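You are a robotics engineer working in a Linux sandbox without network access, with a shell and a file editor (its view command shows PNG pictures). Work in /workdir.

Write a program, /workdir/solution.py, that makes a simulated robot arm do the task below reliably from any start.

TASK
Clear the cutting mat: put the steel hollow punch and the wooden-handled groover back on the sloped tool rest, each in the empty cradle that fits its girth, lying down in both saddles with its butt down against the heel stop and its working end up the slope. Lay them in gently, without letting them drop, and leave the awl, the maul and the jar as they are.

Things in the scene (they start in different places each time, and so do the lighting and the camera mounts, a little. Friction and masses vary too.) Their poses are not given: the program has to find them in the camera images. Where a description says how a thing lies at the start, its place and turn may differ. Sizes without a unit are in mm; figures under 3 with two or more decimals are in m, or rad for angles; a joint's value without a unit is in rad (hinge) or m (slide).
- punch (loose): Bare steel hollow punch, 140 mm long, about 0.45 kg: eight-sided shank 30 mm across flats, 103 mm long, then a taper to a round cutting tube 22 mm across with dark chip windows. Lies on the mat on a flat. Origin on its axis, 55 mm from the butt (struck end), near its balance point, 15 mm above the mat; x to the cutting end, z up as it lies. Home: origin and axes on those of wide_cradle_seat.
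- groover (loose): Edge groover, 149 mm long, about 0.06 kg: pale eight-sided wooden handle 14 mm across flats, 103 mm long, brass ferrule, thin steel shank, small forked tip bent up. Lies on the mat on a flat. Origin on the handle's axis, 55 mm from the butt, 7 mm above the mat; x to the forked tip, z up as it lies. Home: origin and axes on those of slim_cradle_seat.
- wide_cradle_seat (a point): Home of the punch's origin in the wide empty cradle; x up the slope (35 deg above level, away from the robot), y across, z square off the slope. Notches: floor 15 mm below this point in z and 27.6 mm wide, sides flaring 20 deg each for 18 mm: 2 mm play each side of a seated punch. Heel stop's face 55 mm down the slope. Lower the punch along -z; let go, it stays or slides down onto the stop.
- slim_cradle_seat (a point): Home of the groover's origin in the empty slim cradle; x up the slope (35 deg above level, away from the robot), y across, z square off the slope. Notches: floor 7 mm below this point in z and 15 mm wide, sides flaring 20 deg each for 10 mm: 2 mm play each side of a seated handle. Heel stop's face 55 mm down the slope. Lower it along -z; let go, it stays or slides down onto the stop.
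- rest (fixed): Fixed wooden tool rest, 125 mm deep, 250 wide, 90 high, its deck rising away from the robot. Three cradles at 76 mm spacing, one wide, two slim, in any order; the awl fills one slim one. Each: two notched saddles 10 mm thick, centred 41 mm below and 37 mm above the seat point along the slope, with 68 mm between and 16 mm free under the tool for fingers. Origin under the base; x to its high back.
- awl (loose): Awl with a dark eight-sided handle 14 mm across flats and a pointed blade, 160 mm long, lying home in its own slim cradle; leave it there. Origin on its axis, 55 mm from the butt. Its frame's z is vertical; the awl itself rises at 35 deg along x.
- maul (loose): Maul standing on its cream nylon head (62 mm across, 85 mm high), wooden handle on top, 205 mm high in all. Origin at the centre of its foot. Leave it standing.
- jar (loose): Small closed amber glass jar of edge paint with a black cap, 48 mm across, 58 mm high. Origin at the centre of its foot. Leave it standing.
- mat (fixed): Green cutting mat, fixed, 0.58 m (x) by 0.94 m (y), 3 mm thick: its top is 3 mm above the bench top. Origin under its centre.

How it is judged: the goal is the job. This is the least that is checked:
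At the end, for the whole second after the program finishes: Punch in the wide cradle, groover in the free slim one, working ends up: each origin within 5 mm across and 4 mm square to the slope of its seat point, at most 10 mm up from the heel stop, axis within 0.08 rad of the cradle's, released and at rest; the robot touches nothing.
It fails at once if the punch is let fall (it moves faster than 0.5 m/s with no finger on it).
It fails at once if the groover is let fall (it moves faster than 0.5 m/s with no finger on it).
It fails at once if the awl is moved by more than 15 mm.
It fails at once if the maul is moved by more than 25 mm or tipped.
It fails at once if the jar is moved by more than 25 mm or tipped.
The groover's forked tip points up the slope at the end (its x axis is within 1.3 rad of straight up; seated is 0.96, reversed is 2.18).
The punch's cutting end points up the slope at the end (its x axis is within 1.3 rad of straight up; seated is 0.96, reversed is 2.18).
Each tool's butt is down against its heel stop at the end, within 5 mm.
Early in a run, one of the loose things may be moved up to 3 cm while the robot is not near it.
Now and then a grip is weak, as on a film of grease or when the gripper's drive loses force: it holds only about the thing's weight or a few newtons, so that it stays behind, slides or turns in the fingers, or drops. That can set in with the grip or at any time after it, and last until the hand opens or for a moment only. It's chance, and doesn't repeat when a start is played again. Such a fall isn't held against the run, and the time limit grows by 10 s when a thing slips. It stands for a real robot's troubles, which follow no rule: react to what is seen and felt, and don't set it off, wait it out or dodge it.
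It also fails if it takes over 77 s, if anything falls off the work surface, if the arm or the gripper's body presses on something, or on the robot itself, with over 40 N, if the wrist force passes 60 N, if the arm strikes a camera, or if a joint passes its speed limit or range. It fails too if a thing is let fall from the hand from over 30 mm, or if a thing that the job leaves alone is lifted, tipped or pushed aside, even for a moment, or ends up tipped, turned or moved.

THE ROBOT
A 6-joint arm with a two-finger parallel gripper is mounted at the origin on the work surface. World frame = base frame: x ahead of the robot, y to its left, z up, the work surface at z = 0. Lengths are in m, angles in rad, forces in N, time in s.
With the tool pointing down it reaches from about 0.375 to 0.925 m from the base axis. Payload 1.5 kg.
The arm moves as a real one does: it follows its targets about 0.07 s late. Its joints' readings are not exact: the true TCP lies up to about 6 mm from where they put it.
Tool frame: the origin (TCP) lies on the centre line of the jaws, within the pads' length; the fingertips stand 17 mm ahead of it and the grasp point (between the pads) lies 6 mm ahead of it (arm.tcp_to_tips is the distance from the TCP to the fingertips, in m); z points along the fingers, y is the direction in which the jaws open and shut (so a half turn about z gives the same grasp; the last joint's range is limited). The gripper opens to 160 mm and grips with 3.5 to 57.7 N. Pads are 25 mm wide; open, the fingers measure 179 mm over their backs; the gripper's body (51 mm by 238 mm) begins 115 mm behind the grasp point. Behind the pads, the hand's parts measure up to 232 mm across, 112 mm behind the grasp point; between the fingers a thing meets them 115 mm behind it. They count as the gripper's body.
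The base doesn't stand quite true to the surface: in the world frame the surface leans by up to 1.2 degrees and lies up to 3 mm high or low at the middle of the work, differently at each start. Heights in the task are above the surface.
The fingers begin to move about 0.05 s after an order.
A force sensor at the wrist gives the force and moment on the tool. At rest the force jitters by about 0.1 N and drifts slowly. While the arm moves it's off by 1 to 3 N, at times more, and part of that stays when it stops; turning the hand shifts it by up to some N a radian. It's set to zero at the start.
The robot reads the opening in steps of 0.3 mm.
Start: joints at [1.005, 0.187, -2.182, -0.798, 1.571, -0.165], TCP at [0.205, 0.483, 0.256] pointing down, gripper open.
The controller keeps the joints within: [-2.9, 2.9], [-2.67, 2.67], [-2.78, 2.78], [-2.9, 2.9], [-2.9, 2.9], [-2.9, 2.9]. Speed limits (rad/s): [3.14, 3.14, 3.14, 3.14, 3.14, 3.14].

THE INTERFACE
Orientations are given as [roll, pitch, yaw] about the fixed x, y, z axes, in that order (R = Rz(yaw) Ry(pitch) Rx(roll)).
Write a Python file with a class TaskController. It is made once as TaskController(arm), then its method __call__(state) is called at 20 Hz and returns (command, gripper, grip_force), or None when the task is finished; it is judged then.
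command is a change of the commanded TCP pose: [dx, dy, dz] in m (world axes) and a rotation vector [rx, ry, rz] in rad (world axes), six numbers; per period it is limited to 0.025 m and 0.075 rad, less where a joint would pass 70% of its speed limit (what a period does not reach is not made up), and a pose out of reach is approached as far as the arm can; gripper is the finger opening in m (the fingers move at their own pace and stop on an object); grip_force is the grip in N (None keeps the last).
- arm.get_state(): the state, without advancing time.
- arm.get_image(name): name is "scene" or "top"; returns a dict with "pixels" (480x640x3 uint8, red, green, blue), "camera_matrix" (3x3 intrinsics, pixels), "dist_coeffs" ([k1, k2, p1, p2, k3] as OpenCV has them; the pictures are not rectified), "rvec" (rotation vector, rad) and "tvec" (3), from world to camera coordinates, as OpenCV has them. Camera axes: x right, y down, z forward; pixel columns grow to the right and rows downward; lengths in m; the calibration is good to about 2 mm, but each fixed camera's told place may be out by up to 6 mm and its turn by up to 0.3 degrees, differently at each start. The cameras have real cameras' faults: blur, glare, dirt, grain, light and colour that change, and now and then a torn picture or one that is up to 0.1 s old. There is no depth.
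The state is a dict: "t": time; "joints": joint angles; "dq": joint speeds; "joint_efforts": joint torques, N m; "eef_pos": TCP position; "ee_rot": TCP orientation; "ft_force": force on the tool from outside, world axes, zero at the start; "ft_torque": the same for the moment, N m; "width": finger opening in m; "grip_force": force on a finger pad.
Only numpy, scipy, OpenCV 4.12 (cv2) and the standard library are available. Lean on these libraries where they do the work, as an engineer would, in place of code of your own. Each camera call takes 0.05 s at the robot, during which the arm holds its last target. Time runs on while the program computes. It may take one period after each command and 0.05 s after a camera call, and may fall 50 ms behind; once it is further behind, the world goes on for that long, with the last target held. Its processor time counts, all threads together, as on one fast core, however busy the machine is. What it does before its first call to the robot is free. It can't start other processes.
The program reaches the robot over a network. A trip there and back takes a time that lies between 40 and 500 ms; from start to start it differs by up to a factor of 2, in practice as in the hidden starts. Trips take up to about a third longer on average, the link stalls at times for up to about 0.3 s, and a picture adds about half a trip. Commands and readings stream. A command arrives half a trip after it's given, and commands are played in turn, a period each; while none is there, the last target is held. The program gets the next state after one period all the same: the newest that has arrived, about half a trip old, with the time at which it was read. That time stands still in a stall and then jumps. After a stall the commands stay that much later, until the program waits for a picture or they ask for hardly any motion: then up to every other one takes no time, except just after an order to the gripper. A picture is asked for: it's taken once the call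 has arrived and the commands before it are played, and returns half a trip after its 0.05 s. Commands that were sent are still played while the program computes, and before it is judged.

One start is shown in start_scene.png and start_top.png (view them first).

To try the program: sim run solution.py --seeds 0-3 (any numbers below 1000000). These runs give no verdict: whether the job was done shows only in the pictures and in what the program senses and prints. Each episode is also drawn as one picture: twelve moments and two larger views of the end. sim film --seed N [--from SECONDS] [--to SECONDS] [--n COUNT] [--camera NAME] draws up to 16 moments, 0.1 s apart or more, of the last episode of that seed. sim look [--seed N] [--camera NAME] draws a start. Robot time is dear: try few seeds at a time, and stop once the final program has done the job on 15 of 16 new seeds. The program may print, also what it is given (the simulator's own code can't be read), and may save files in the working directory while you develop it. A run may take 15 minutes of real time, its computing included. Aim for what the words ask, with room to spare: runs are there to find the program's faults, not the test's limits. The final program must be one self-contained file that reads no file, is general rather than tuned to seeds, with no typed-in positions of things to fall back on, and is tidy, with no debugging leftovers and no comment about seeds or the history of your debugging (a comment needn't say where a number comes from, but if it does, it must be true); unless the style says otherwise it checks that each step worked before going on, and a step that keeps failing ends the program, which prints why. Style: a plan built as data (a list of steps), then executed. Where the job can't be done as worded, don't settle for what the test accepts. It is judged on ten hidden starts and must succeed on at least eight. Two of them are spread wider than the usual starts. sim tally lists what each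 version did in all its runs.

View /workdir/start_scene.png

View /workdir/start_top.png

```bash
cd /workdir; ls -la; sim --help; sim run --help; sim look --help; sim film --help; nproc; python3 -c "import cv2,scipy,numpy;print(cv2.__version__,scipy.__version__,numpy.__version__)"
```

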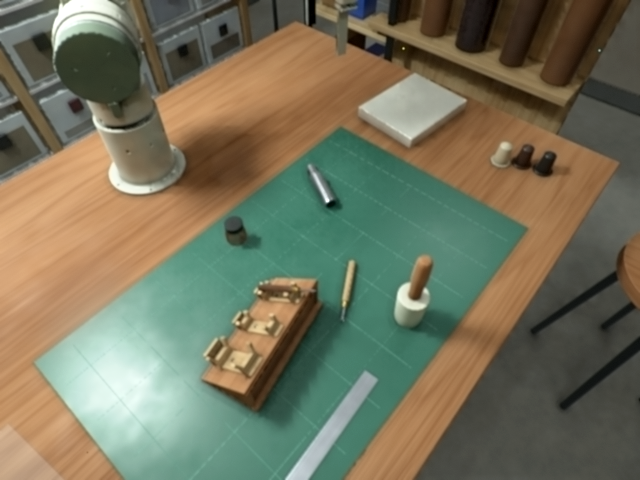

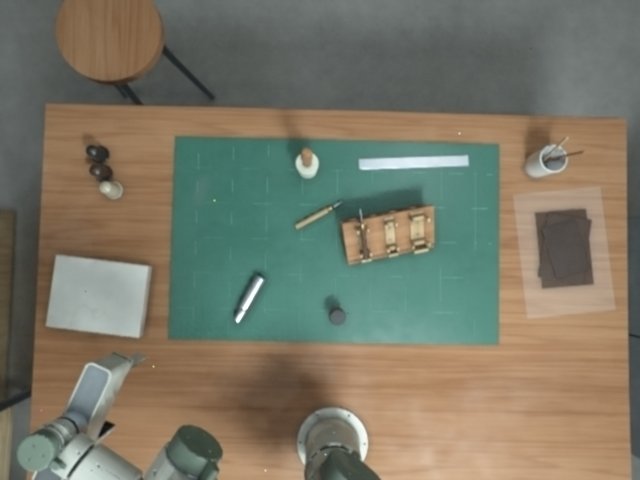

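```text
total 660
drwxr-xr-x  3 agent agent   4096 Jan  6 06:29 .
drwxr-xr-x 23 root  root    4096 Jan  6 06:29 ..
drwxr-xr-x  2 agent agent   4096 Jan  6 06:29 pics
-rw-r--r--  1 agent agent 367334 Jan  1  1970 start_scene.png
-rw-r--r--  1 agent agent 292816 Jan  1  1970 start_top.png
usage: sim [-h] {run,look,film,tally} ...

positional arguments:
  {run,look,film,tally}

options:
  -h, --help            show this help message and exit
usage: sim run [-h] [--seeds SEEDS] [--film] program

positional arguments:
  program

options:
  -h, --help     show this help message and exit
  --seeds SEEDS
  --film
usage: sim look [-h] [--seed SEED] [--camera CAMERA]

options:
  -h, --help       show this help message and exit
  --seed SEED
  --camera CAMERA
usage: sim film [-h] [--seed SEED] [--from START] [--to STOP] [--n N]
                [--camera CAMERA]

options:
  -h, --help       show this help message and exit
  --seed SEED
  --from START
  --to STOP
  --n N
  --camera CAMERA
4
4.12.0 1.16.1 2.3.5
```

```bash
cd /workdir; mkdir -p dev data; cat > dev/cap.py <<'E'
import numpy as np, pickle, time, os
class TaskController:
    def __init__(s, arm):
        s.arm=arm
        print([a for a in dir(arm) if not a.startswith('_')], arm.tcp_to_tips)
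        d={'scene':[], 'top':[], 't':[]}
        st=arm.get_state(); print(st)
        for i in range(4):
            for n in ('top','scene'):
                d[n].append(arm.get_image(n)); d['t'].append(arm.get_state()['t'])
        print(d['t'])
        for n in ('top','scene'): print({k:v for k,v in d[n][0].items() if k!='pixels'})
        k=len([f for f in os.listdir('/workdir/data') if f.startswith('cap')])
        pickle.dump(d,open('/workdir/data/cap_%d.pkl'%(time.time_ns()%10**12),'wb'))
    def __call__(s,st): return None
E
sim run dev/cap.py --seeds 0-1; ls -la data pics; sim tally
```

```text
seed 0: ran (3.32 s)
  peaks (forces smoothed over 0.04 s; joint_speed as a share of its limit): {'wrist_N': 0.02, 'joint_speed': 0.0}
  printed:
    ['Unreachable', 'get_image', 'get_state', 'tcp_to_tips'] 0.017
    {'t': 0.0, 'joints': array([ 1.00480988,  0.19254692, -2.1815598 , -0.7919081 ,  1.57088029,
           -0.16522488]), 'dq': array([ 0.0006546 , -0.00050766, -0.001196  , -0.00107269, -0.00153121,
           -0.0002692 ]), 'joint_efforts': array([-1.62012924e-01, -3.21298015e+01,  2.15369548e+01, -5.00987806e+00,
           -2.31012316e-02,  2.02230856e-02]), 'eef_pos': array([0.20373131, 0.48170399, 0.25142957]), 'ee_rot': array([-3.13963438,  0.01123319,  1.17004529]), 'ft_force': array([0., 0., 0.]), 'ft_torque': array([-8.49357425e-05, -1.19507303e-03,  7.22912106e-04]), 'grip_force': 0.0, 'width': 0.159867}
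    [0.1833, 0.4083, 0.675, 0.9417, 1.2, 1.425, 1.6917, 1.9583]
    {'camera_matrix': array([[439.77333333,   0.        , 319.5       ],
           [  0.        , 439.77333333, 239.5       ],
           [  0.        ,   0.        ,   1.        ]]), 'dist_coeffs': array([-0.05,  0.06,  0.  ,  0.  ,  0.  ]), 'rvec': array([ 2.17722615, -2.19391548,  0.05856148]), 'tvec': array([0.0575349 , 0.57957723, 1.18743426])}
    {'camera_matrix': array([[439.52,   0.  , 319.5 ],
           [  0.  , 439.52, 239.5 ],
           [  0.  ,   0.  ,   1.  ]]), 'dist_coeffs': array([-0.05,  0.06,  0.  ,  0.  ,  0.  ]), 'rvec': array([ 2.39446616,  0.87334337, -0.26708408]), 'tvec': array([-0.47479935, -0.21111136,  1.14710712])}
seed 1: ran (3.17 s)
  peaks (forces smoothed over 0.04 s; joint_speed as a share of its limit): {'wrist_N': 0.13, 'joint_speed': 0.0}
  printed:
    ['Unreachable', 'get_image', 'get_state', 'tcp_to_tips'] 0.017
    {'t': 0.0, 'joints': array([ 1.00495061,  0.18707013, -2.18980002, -0.79190668,  1.57097298,
           -0.16519433]), 'dq': array([-0.00065404,  0.00077547, -0.00172579,  0.00070097,  0.0017652 ,
            0.00147477]), 'joint_efforts': array([-5.11341893e-01, -3.40536066e+01,  1.99881582e+01, -5.06425106e+00,
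            3.68167963e-03,  4.70749201e-02]), 'eef_pos': array([0.20168779, 0.47866649, 0.25066254]), 'ee_rot': array([-3.13908855,  0.01394521,  1.17016115]), 'ft_force': array([0., 0., 0.]), 'ft_torque': array([0.01385158, 0.00923385, 0.00521943]), 'grip_force': 0.0, 'width': 0.159867}
    [0.1583, 0.4, 0.625, 0.8583, 1.1167, 1.3417, 1.5833, 1.8083]
    {'camera_matrix': array([[439.77333333,   0.        , 319.5       ],
           [  0.        , 439.77333333, 239.5       ],
           [  0.        ,   0.        ,   1.        ]]), 'dist_coeffs': array([-0.05,  0.06,  0.  ,  0.  ,  0.  ]), 'rvec': array([ 2.17066055, -2.21495087,  0.06134253]), 'tvec': array([0.07956173, 0.57484127, 1.21084831])}
    {'camera_matrix': array([[439.52,   0.  , 319.5 ],
           [  0.  , 439.52, 239.5 ],
           [  0.  ,   0.  ,   1.  ]]), 'dist_coeffs': array([-0.05,  0.06,  0.  ,  0.  ,  0.  ]), 'rvec': array([ 2.36648431,  0.8212373 , -0.29119032]), 'tvec': array([-0.48976983, -0.18401094,  1.13188045])}
2 run
data:
total 14416
drwxr-xr-x 2 agent agent    4096 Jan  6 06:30 .
drwxr-xr-x 5 agent agent    4096 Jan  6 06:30 ..
-rw-r--r-- 1 agent agent 7375855 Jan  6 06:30 cap_20052265223.pkl
-rw-r--r-- 1 agent agent 7375855 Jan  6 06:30 cap_20557751052.pkl

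pics:
total 8
drwxr-xr-x 2 agent agent 4096 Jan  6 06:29 .
drwxr-xr-x 5 agent agent 4096 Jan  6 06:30 ..
version 1, dev/cap.py: 2 runs, on seeds 0-1; peak wrist force 0 N, highest fall 0 mm, largest shift of a thing to be left alone 0 mm
The program as it stands hasn't run.
```

```bash
cd /workdir; cat > dev/v.py <<'E'
import pickle,glob,cv2,numpy as np
for i,f in enumerate(sorted(glob.glob('data/cap_*'))):
    d=pickle.load(open(f,'rb'))
    for n in ('top','scene'):
        R=cv2.Rodrigues(d[n][0]['rvec'])[0]; print(n,-R.T@d[n][0]['tvec'])
        a=np.mean([x['pixels'] for x in d[n]],0).astype(np.uint8)[...,::-1]
        cv2.imwrite(f'data/m{i}_{n}.png',cv2.resize(a,None,fx=2,fy=2,interpolation=cv2.INTER_CUBIC))
E
python3 dev/v.py; for s in 2 3 4 5 6 7 8 9; do sim look --seed $s; done; ls pics
```

View /workdir/data/m0_scene.png

View /workdir/data/m0_top.png

```text
top [0.50758047 0.06846952 1.24120916]
scene [ 0.90996146 -0.34979987  0.77749473]
top [0.50495301 0.04293637 1.22163786]
scene [ 0.89454854 -0.338384    0.81922911]
picture: /workdir/pics/look_1.png
picture: /workdir/pics/look_2.png
picture: /workdir/pics/look_3.png
picture: /workdir/pics/look_4.png
picture: /workdir/pics/look_5.png
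picture: /workdir/pics/look_6.png
picture: /workdir/pics/look_7.png
picture: /workdir/pics/look_8.png
look_1.png
look_2.png
look_3.png
look_4.png
look_5.png
look_6.png
look_7.png
look_8.png
```

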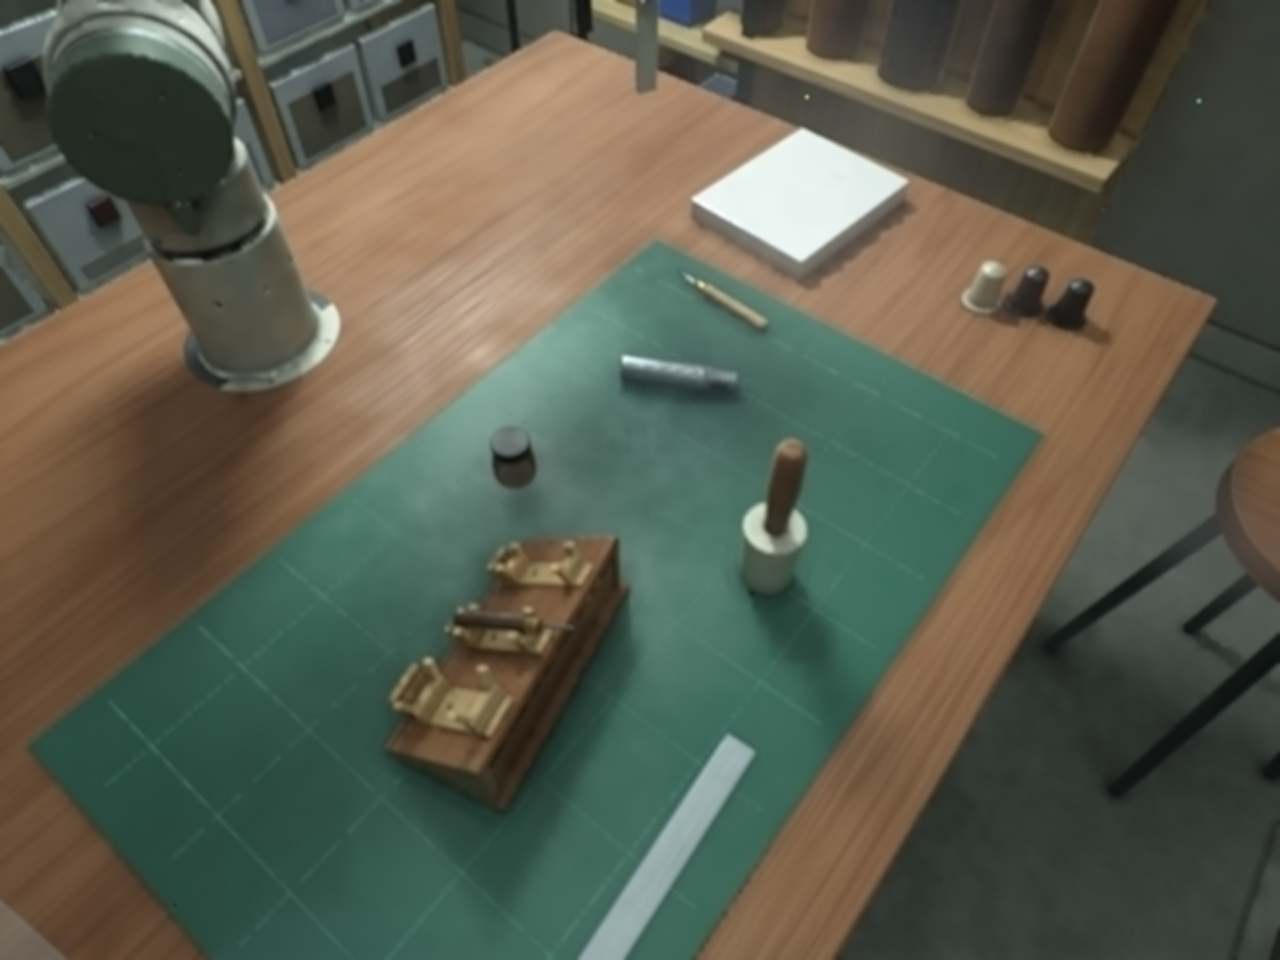

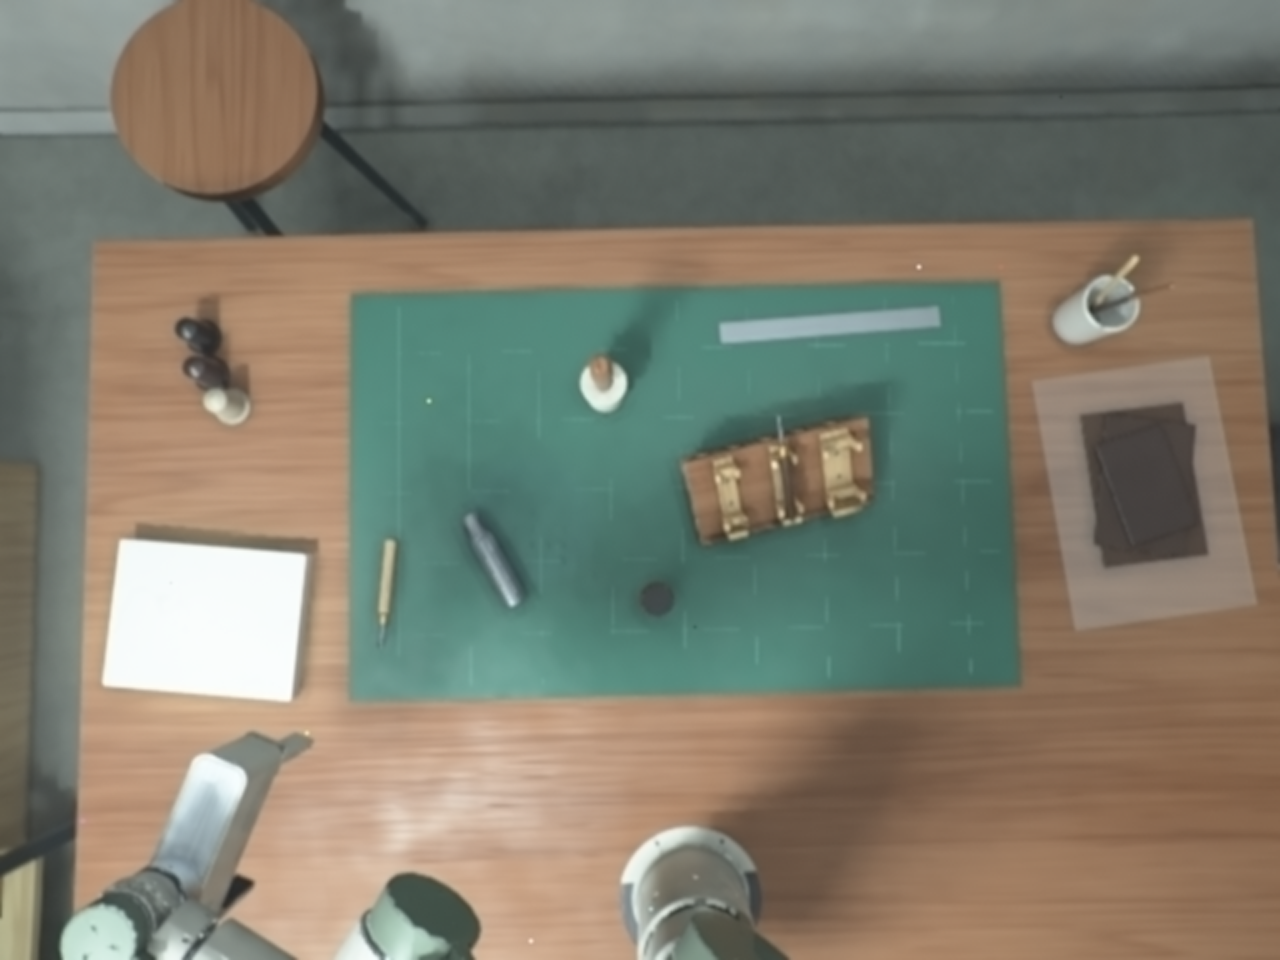

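```bash
cd /workdir; python3 -c "
import cv2,numpy as np
ims=[cv2.imread(f'pics/look_{i}.png') for i in range(1,9)];print(ims[0].shape)
cv2.imwrite('data/looks.png',np.vstack([np.hstack(ims[i:i+2]) for i in range(0,8,2)]))
import pickle,glob
out=[]
for f in sorted(glob.glob('data/cap_*')):
    d=pickle.load(open(f,'rb'))
    a=np.mean([x['pixels'] for x in d['scene']],0).astype(np.uint8)[...,::-1]
    b=np.mean([x['pixels'] for x in d['top']],0).astype(np.uint8)[...,::-1]
    out.append(np.hstack([cv2.resize(a[250:420,170:340],None,fx=5,fy=5,interpolation=cv2.INTER_CUBIC),cv2.resize(b[170:312,320:462],(850,850),interpolation=cv2.INTER_CUBIC)]))
cv2.imwrite('data/z.png',np.vstack(out))
"
```

View /workdir/data/looks.png

View /workdir/data/z.png

```text
(480, 640, 3)
```

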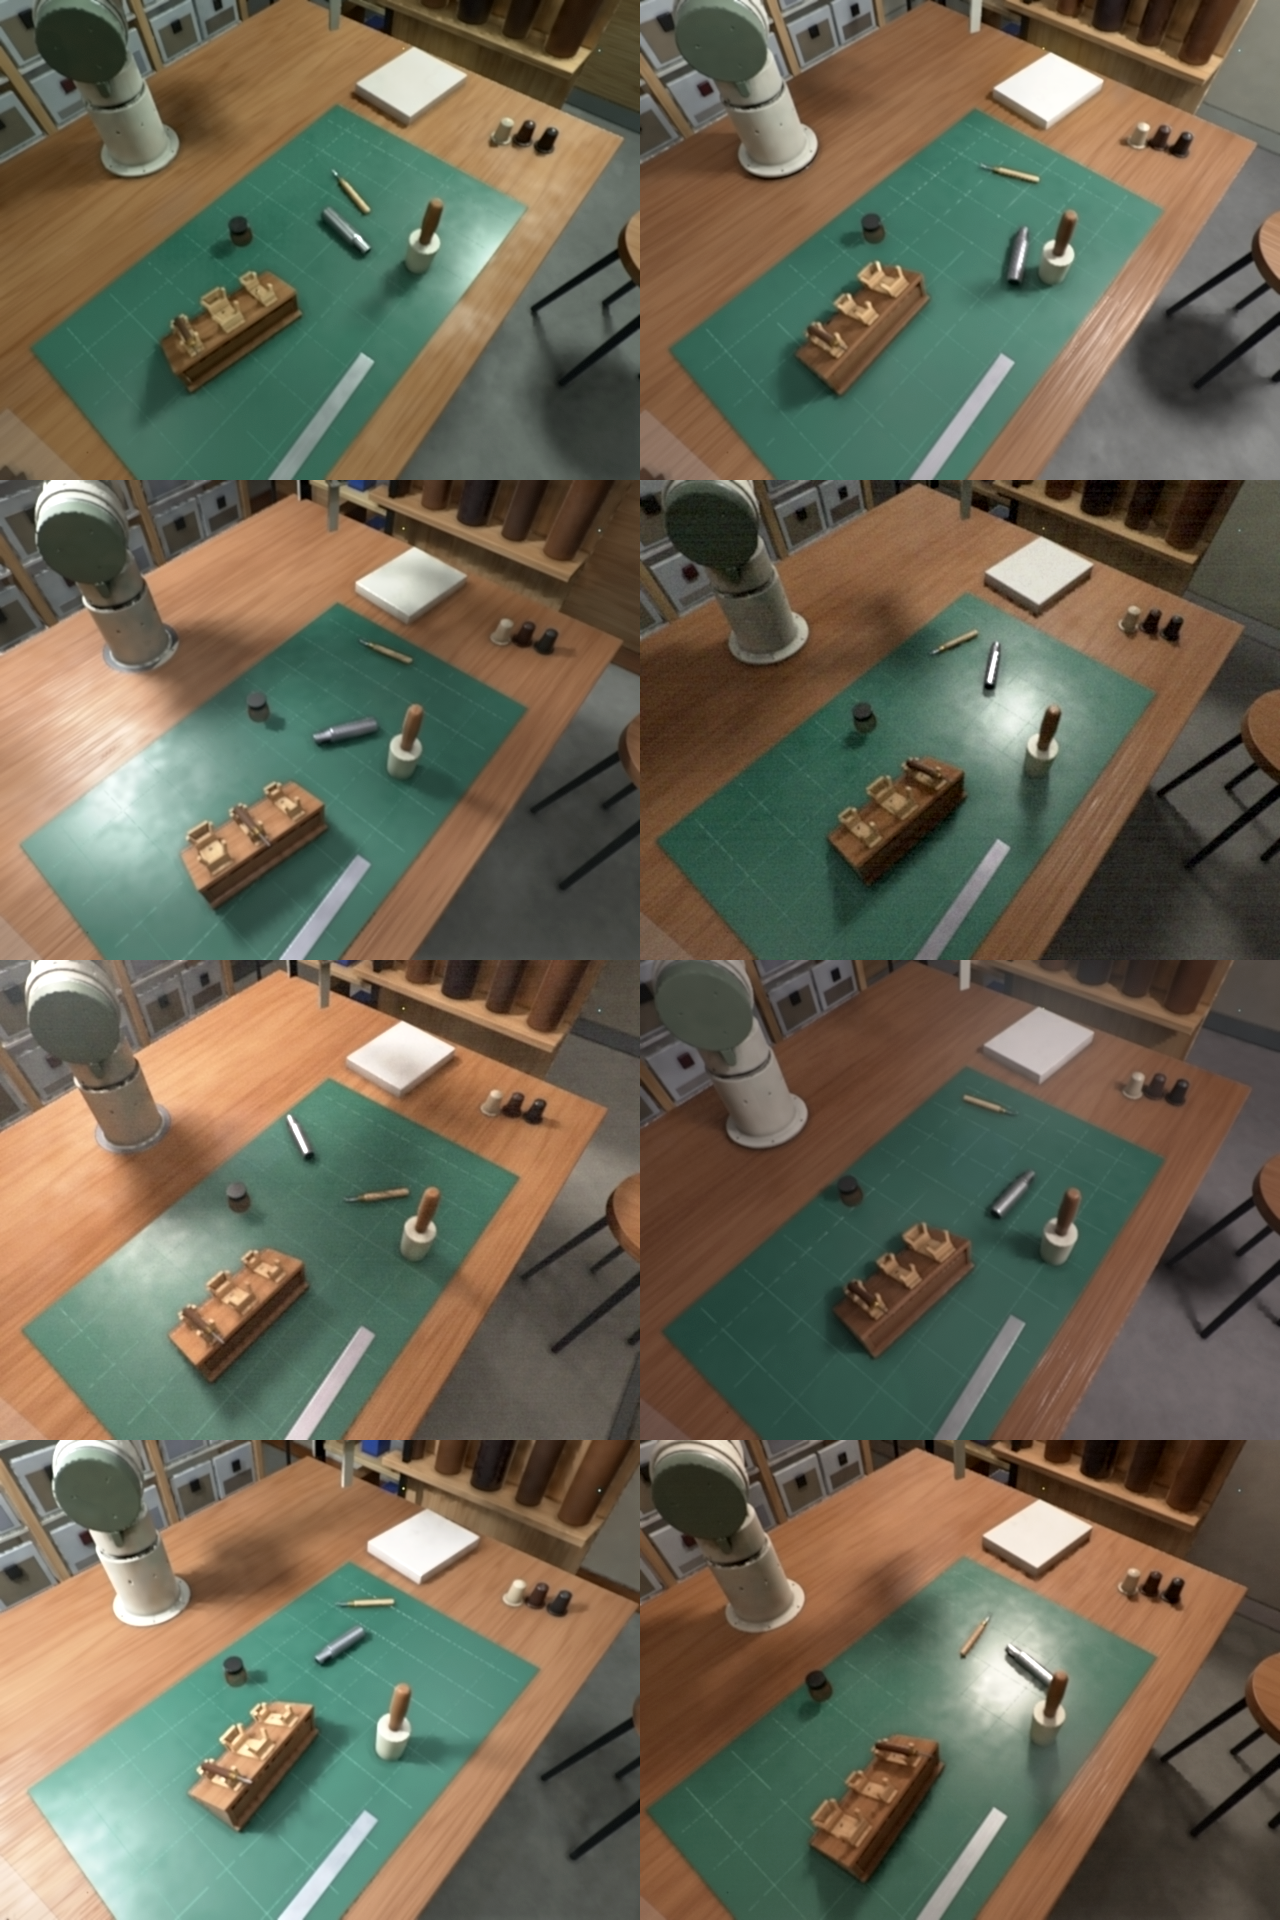

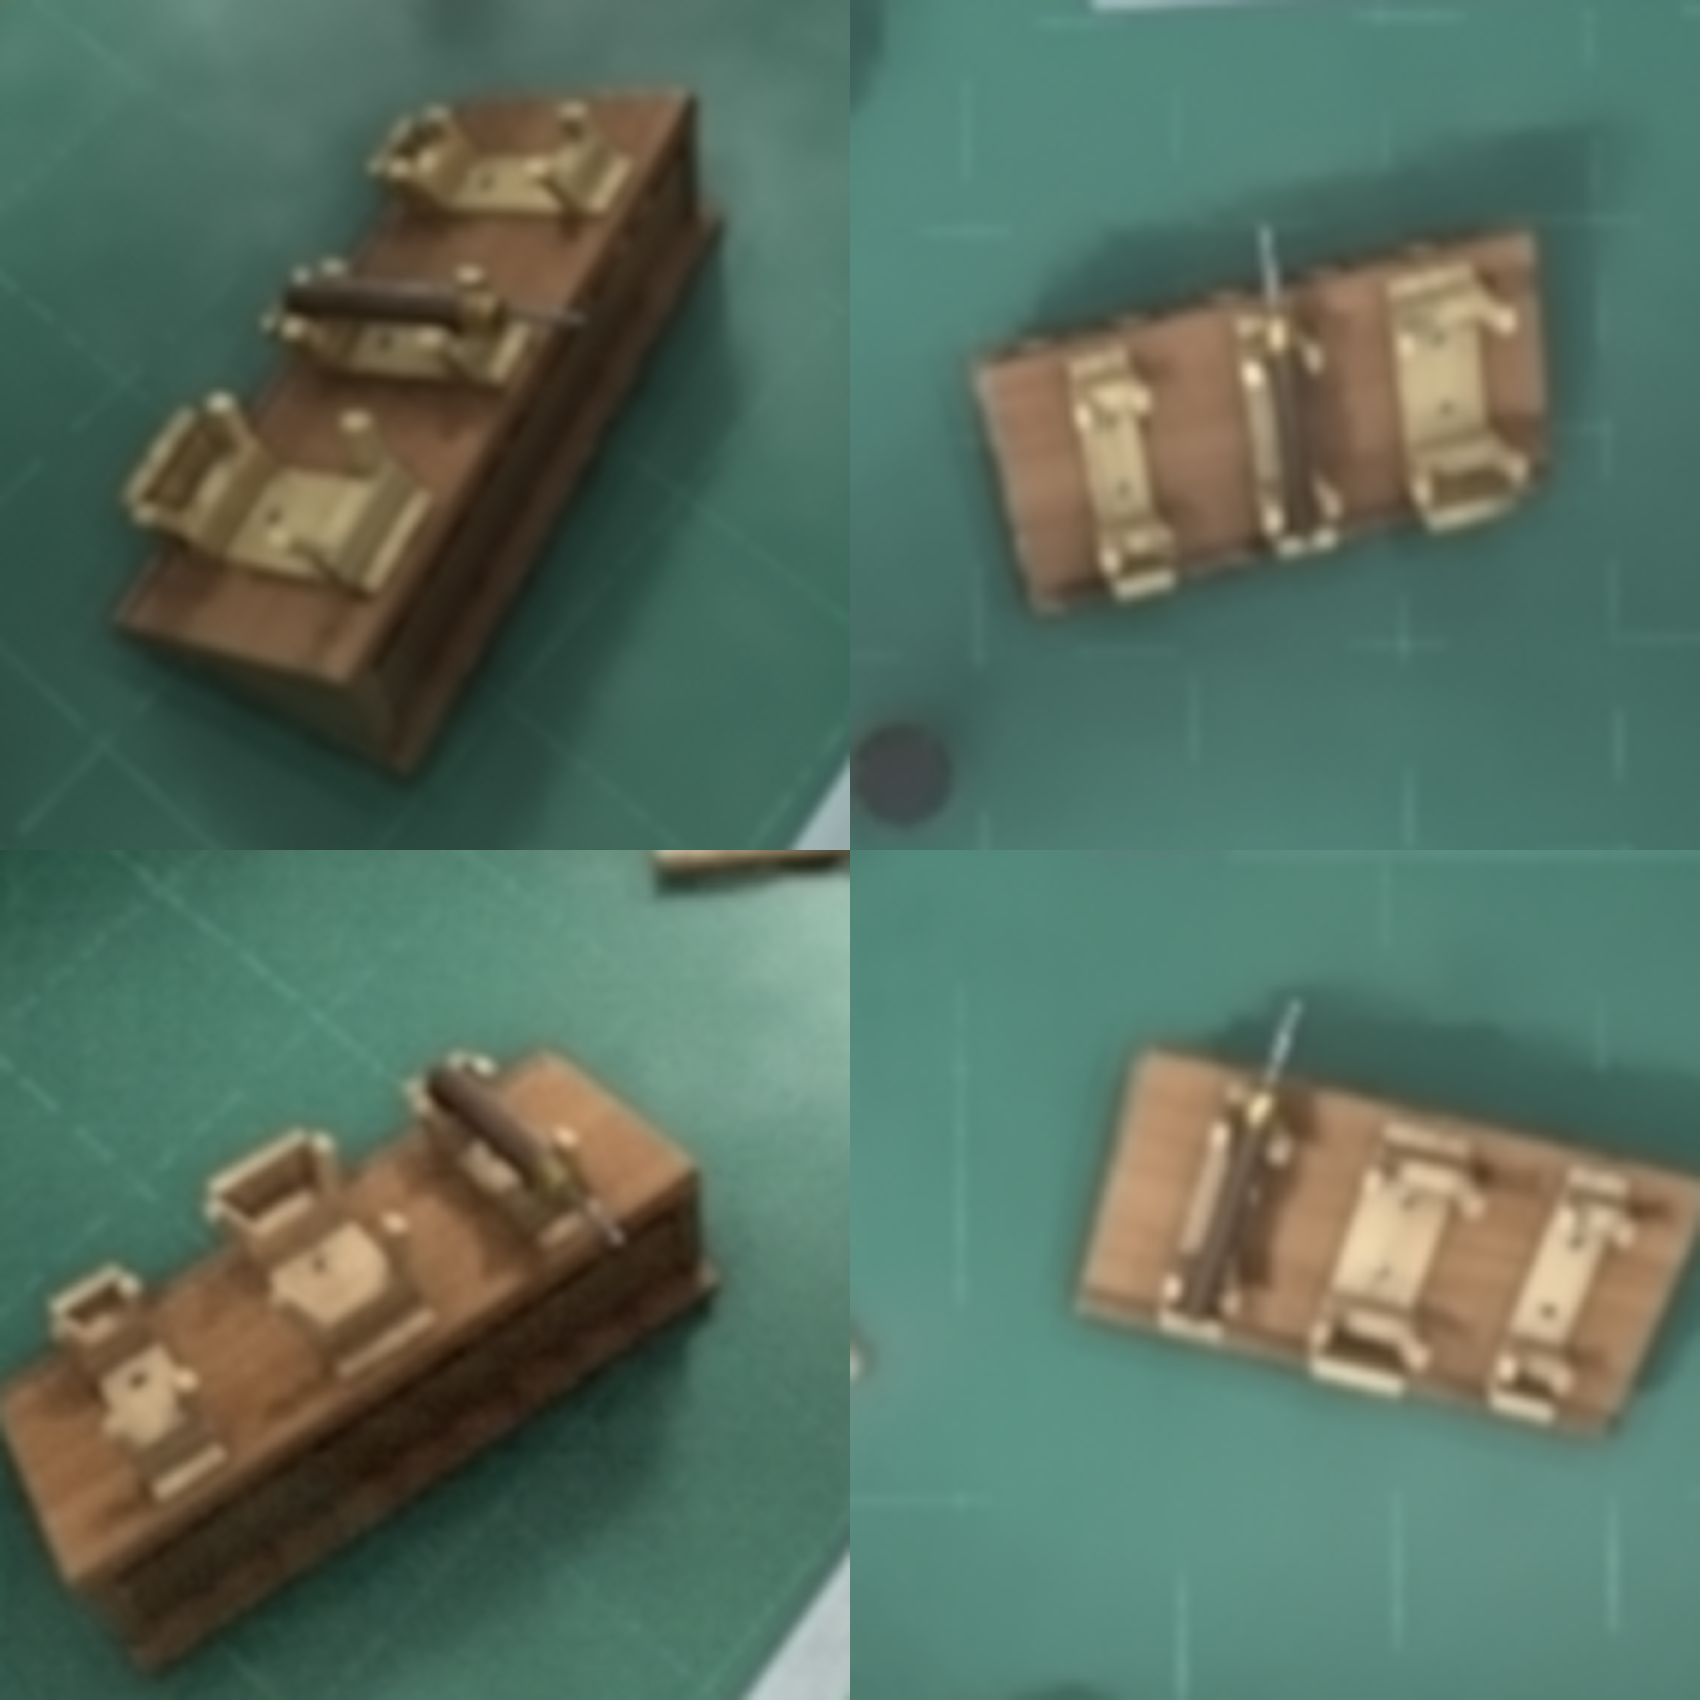

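```bash
cd /workdir; mkdir -p data/look; time (for s in $(seq 0 47); do for c in top scene; do p=$(sim look --seed $s --camera $c | sed 's/picture: //'); mv $p data/look/${s}_$c.png; done; done); python3 -c "
import cv2,numpy as np
ims=[cv2.imread(f'data/look/{i}_top.png')[115:370,150:530] for i in range(30)]
cv2.imwrite('data/looks.png',np.vstack([np.hstack(ims[i:i+5]) for i in range(0,30,5)]))"
```

View /workdir/data/looks.png

```text

real	1m57.225s
user	0m2.850s
sys	0m0.848s
```

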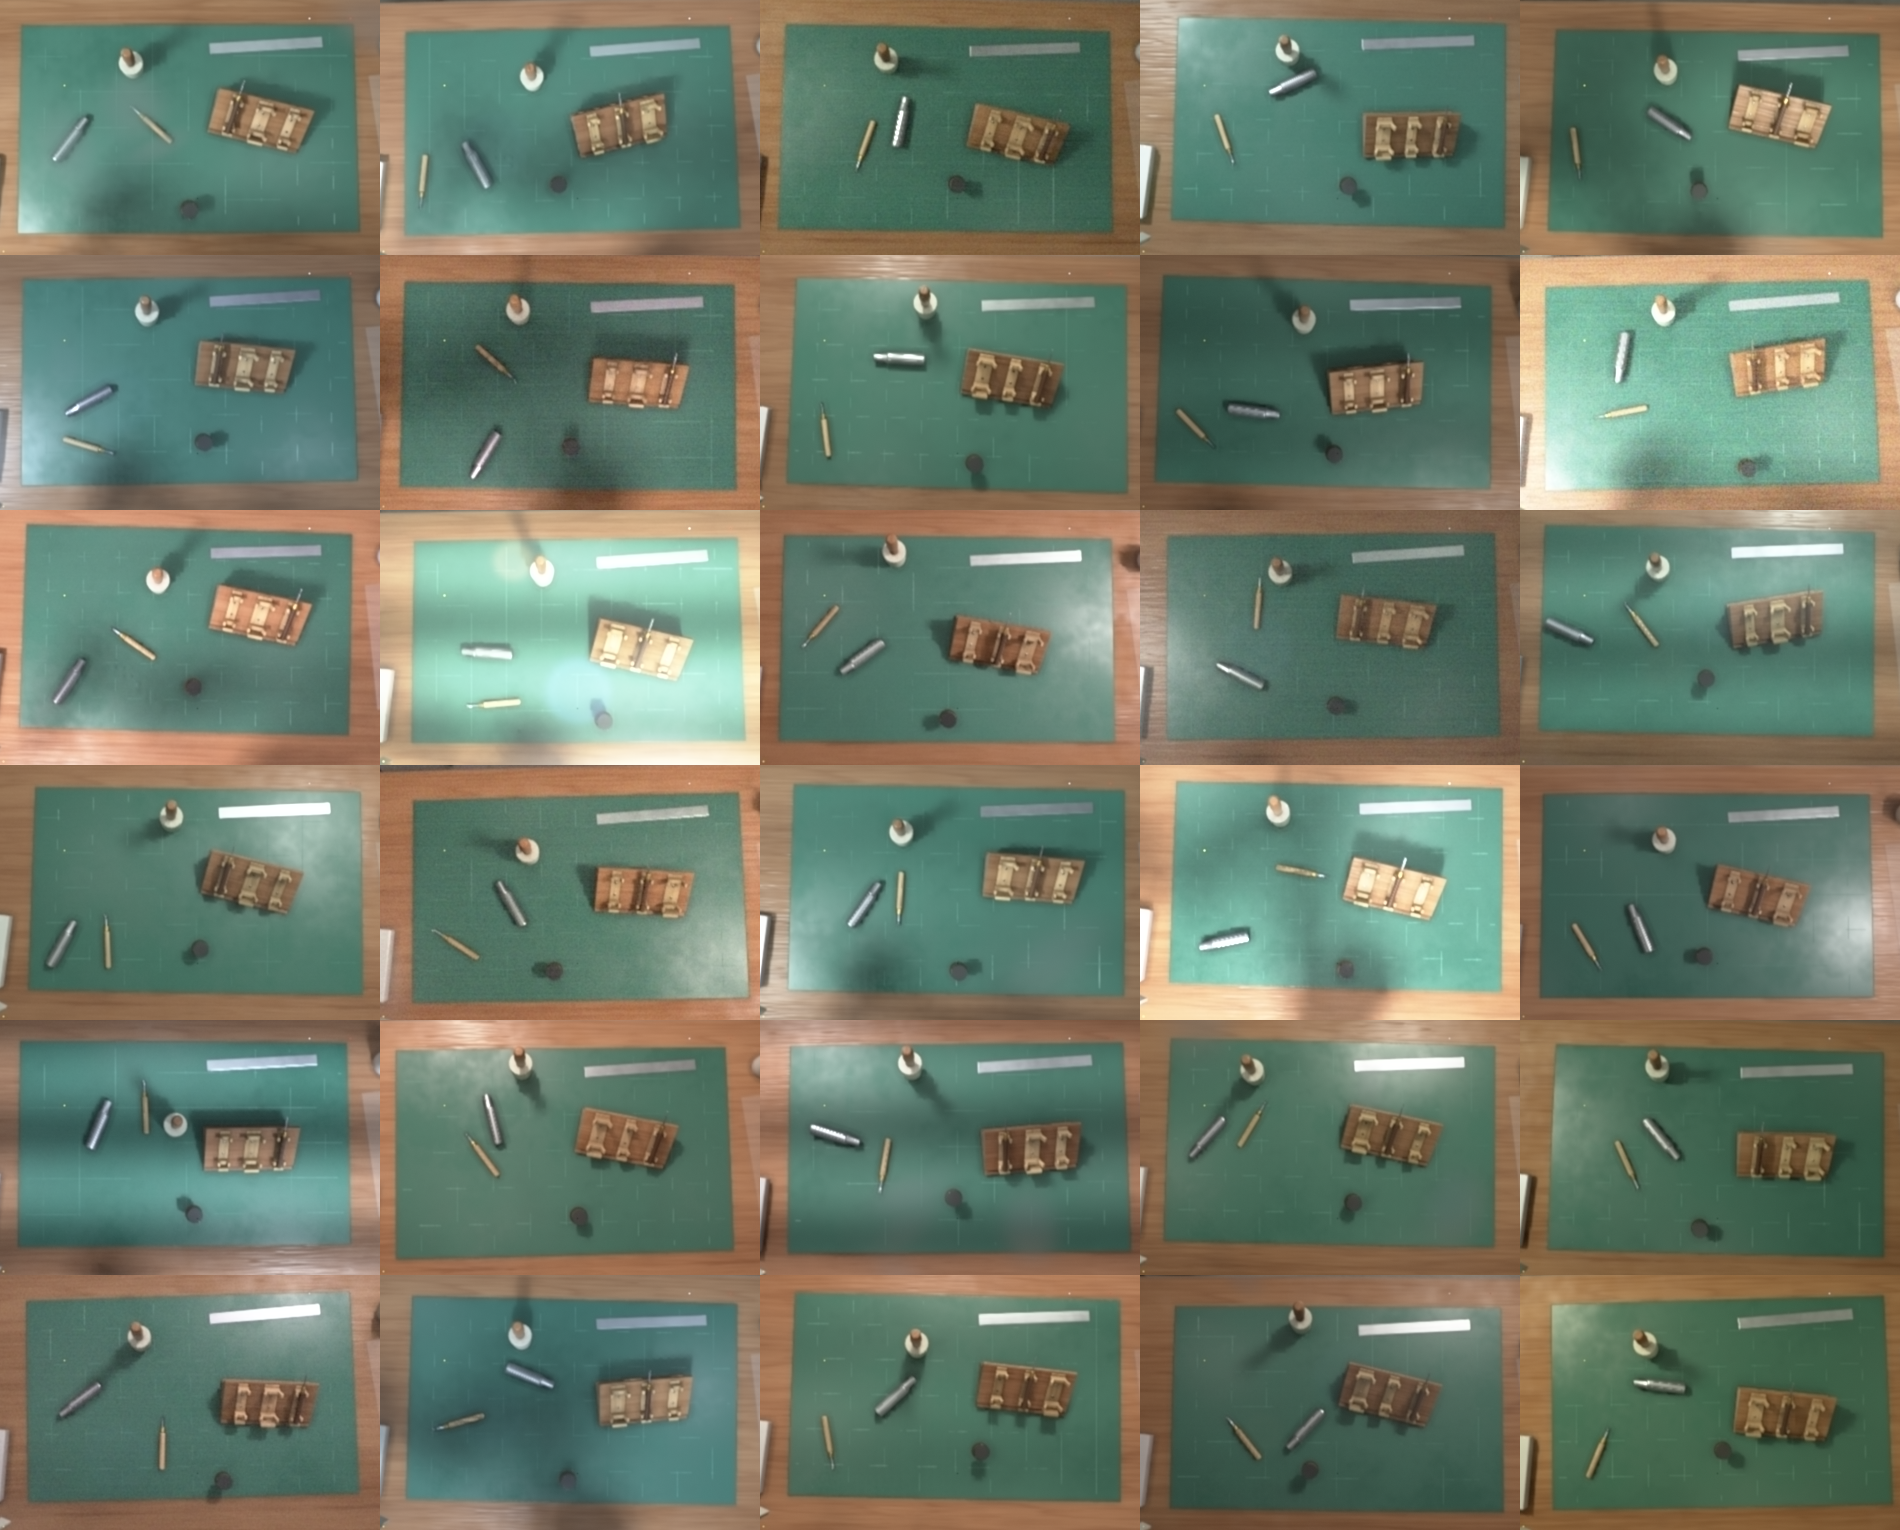

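```bash
cd /workdir; cat > dev/hand.py <<'E'
import pickle,glob,cv2,numpy as np
d=pickle.load(open(sorted(glob.glob('data/cap_*'))[0],'rb'))
def bp(n,uv,z):
    c=d[n][0];R=cv2.Rodrigues(c['rvec'])[0];o=-R.T@c['tvec']
    p=cv2.undistortPoints(np.array([[uv]],float),c['camera_matrix'],c['dist_coeffs'])[0,0]
    r=R.T@np.r_[p,1];return o+r*(z-o[2])/r[2]
h=lambda u,v:((u-.5)/2,(v-.5)/2)
for n,u,v,z in [('top',470,514,.018),('top',516,604,.018),('scene',738,379,.018),('scene',623,367,.018),('top',391,539,.01),('top',381,646,.01),('top',847,508,.06),('top',843,440,.11),('top',350,294,0),('top',1000,282,0),('top',1021,686,0),('top',349,700,0),('scene',657,241,0),('scene',1043,435,0),('scene',29,746,0)]:
    print(n,bp(n,h(u,v),z).round(4))
E
python3 dev/hand.py
```

```text
top [0.5329 0.3049 0.018 ]
top [0.4071 0.2424 0.018 ]
scene [0.5372 0.3015 0.018 ]
scene [0.4156 0.2321 0.018 ]
top [0.5002 0.418  0.01  ]
top [0.3514 0.4331 0.01  ]
top [ 0.5298 -0.2105  0.06  ]
top [ 0.6169 -0.1964  0.11  ]
top [0.8531 0.4793 0.    ]
top [ 0.8521 -0.4579  0.    ]
top [ 0.2755 -0.4627  0.    ]
top [0.2755 0.4819 0.    ]
scene [0.2826 0.472  0.    ]
scene [0.8609 0.4626 0.    ]
scene [ 0.2817 -0.4687  0.    ]
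```

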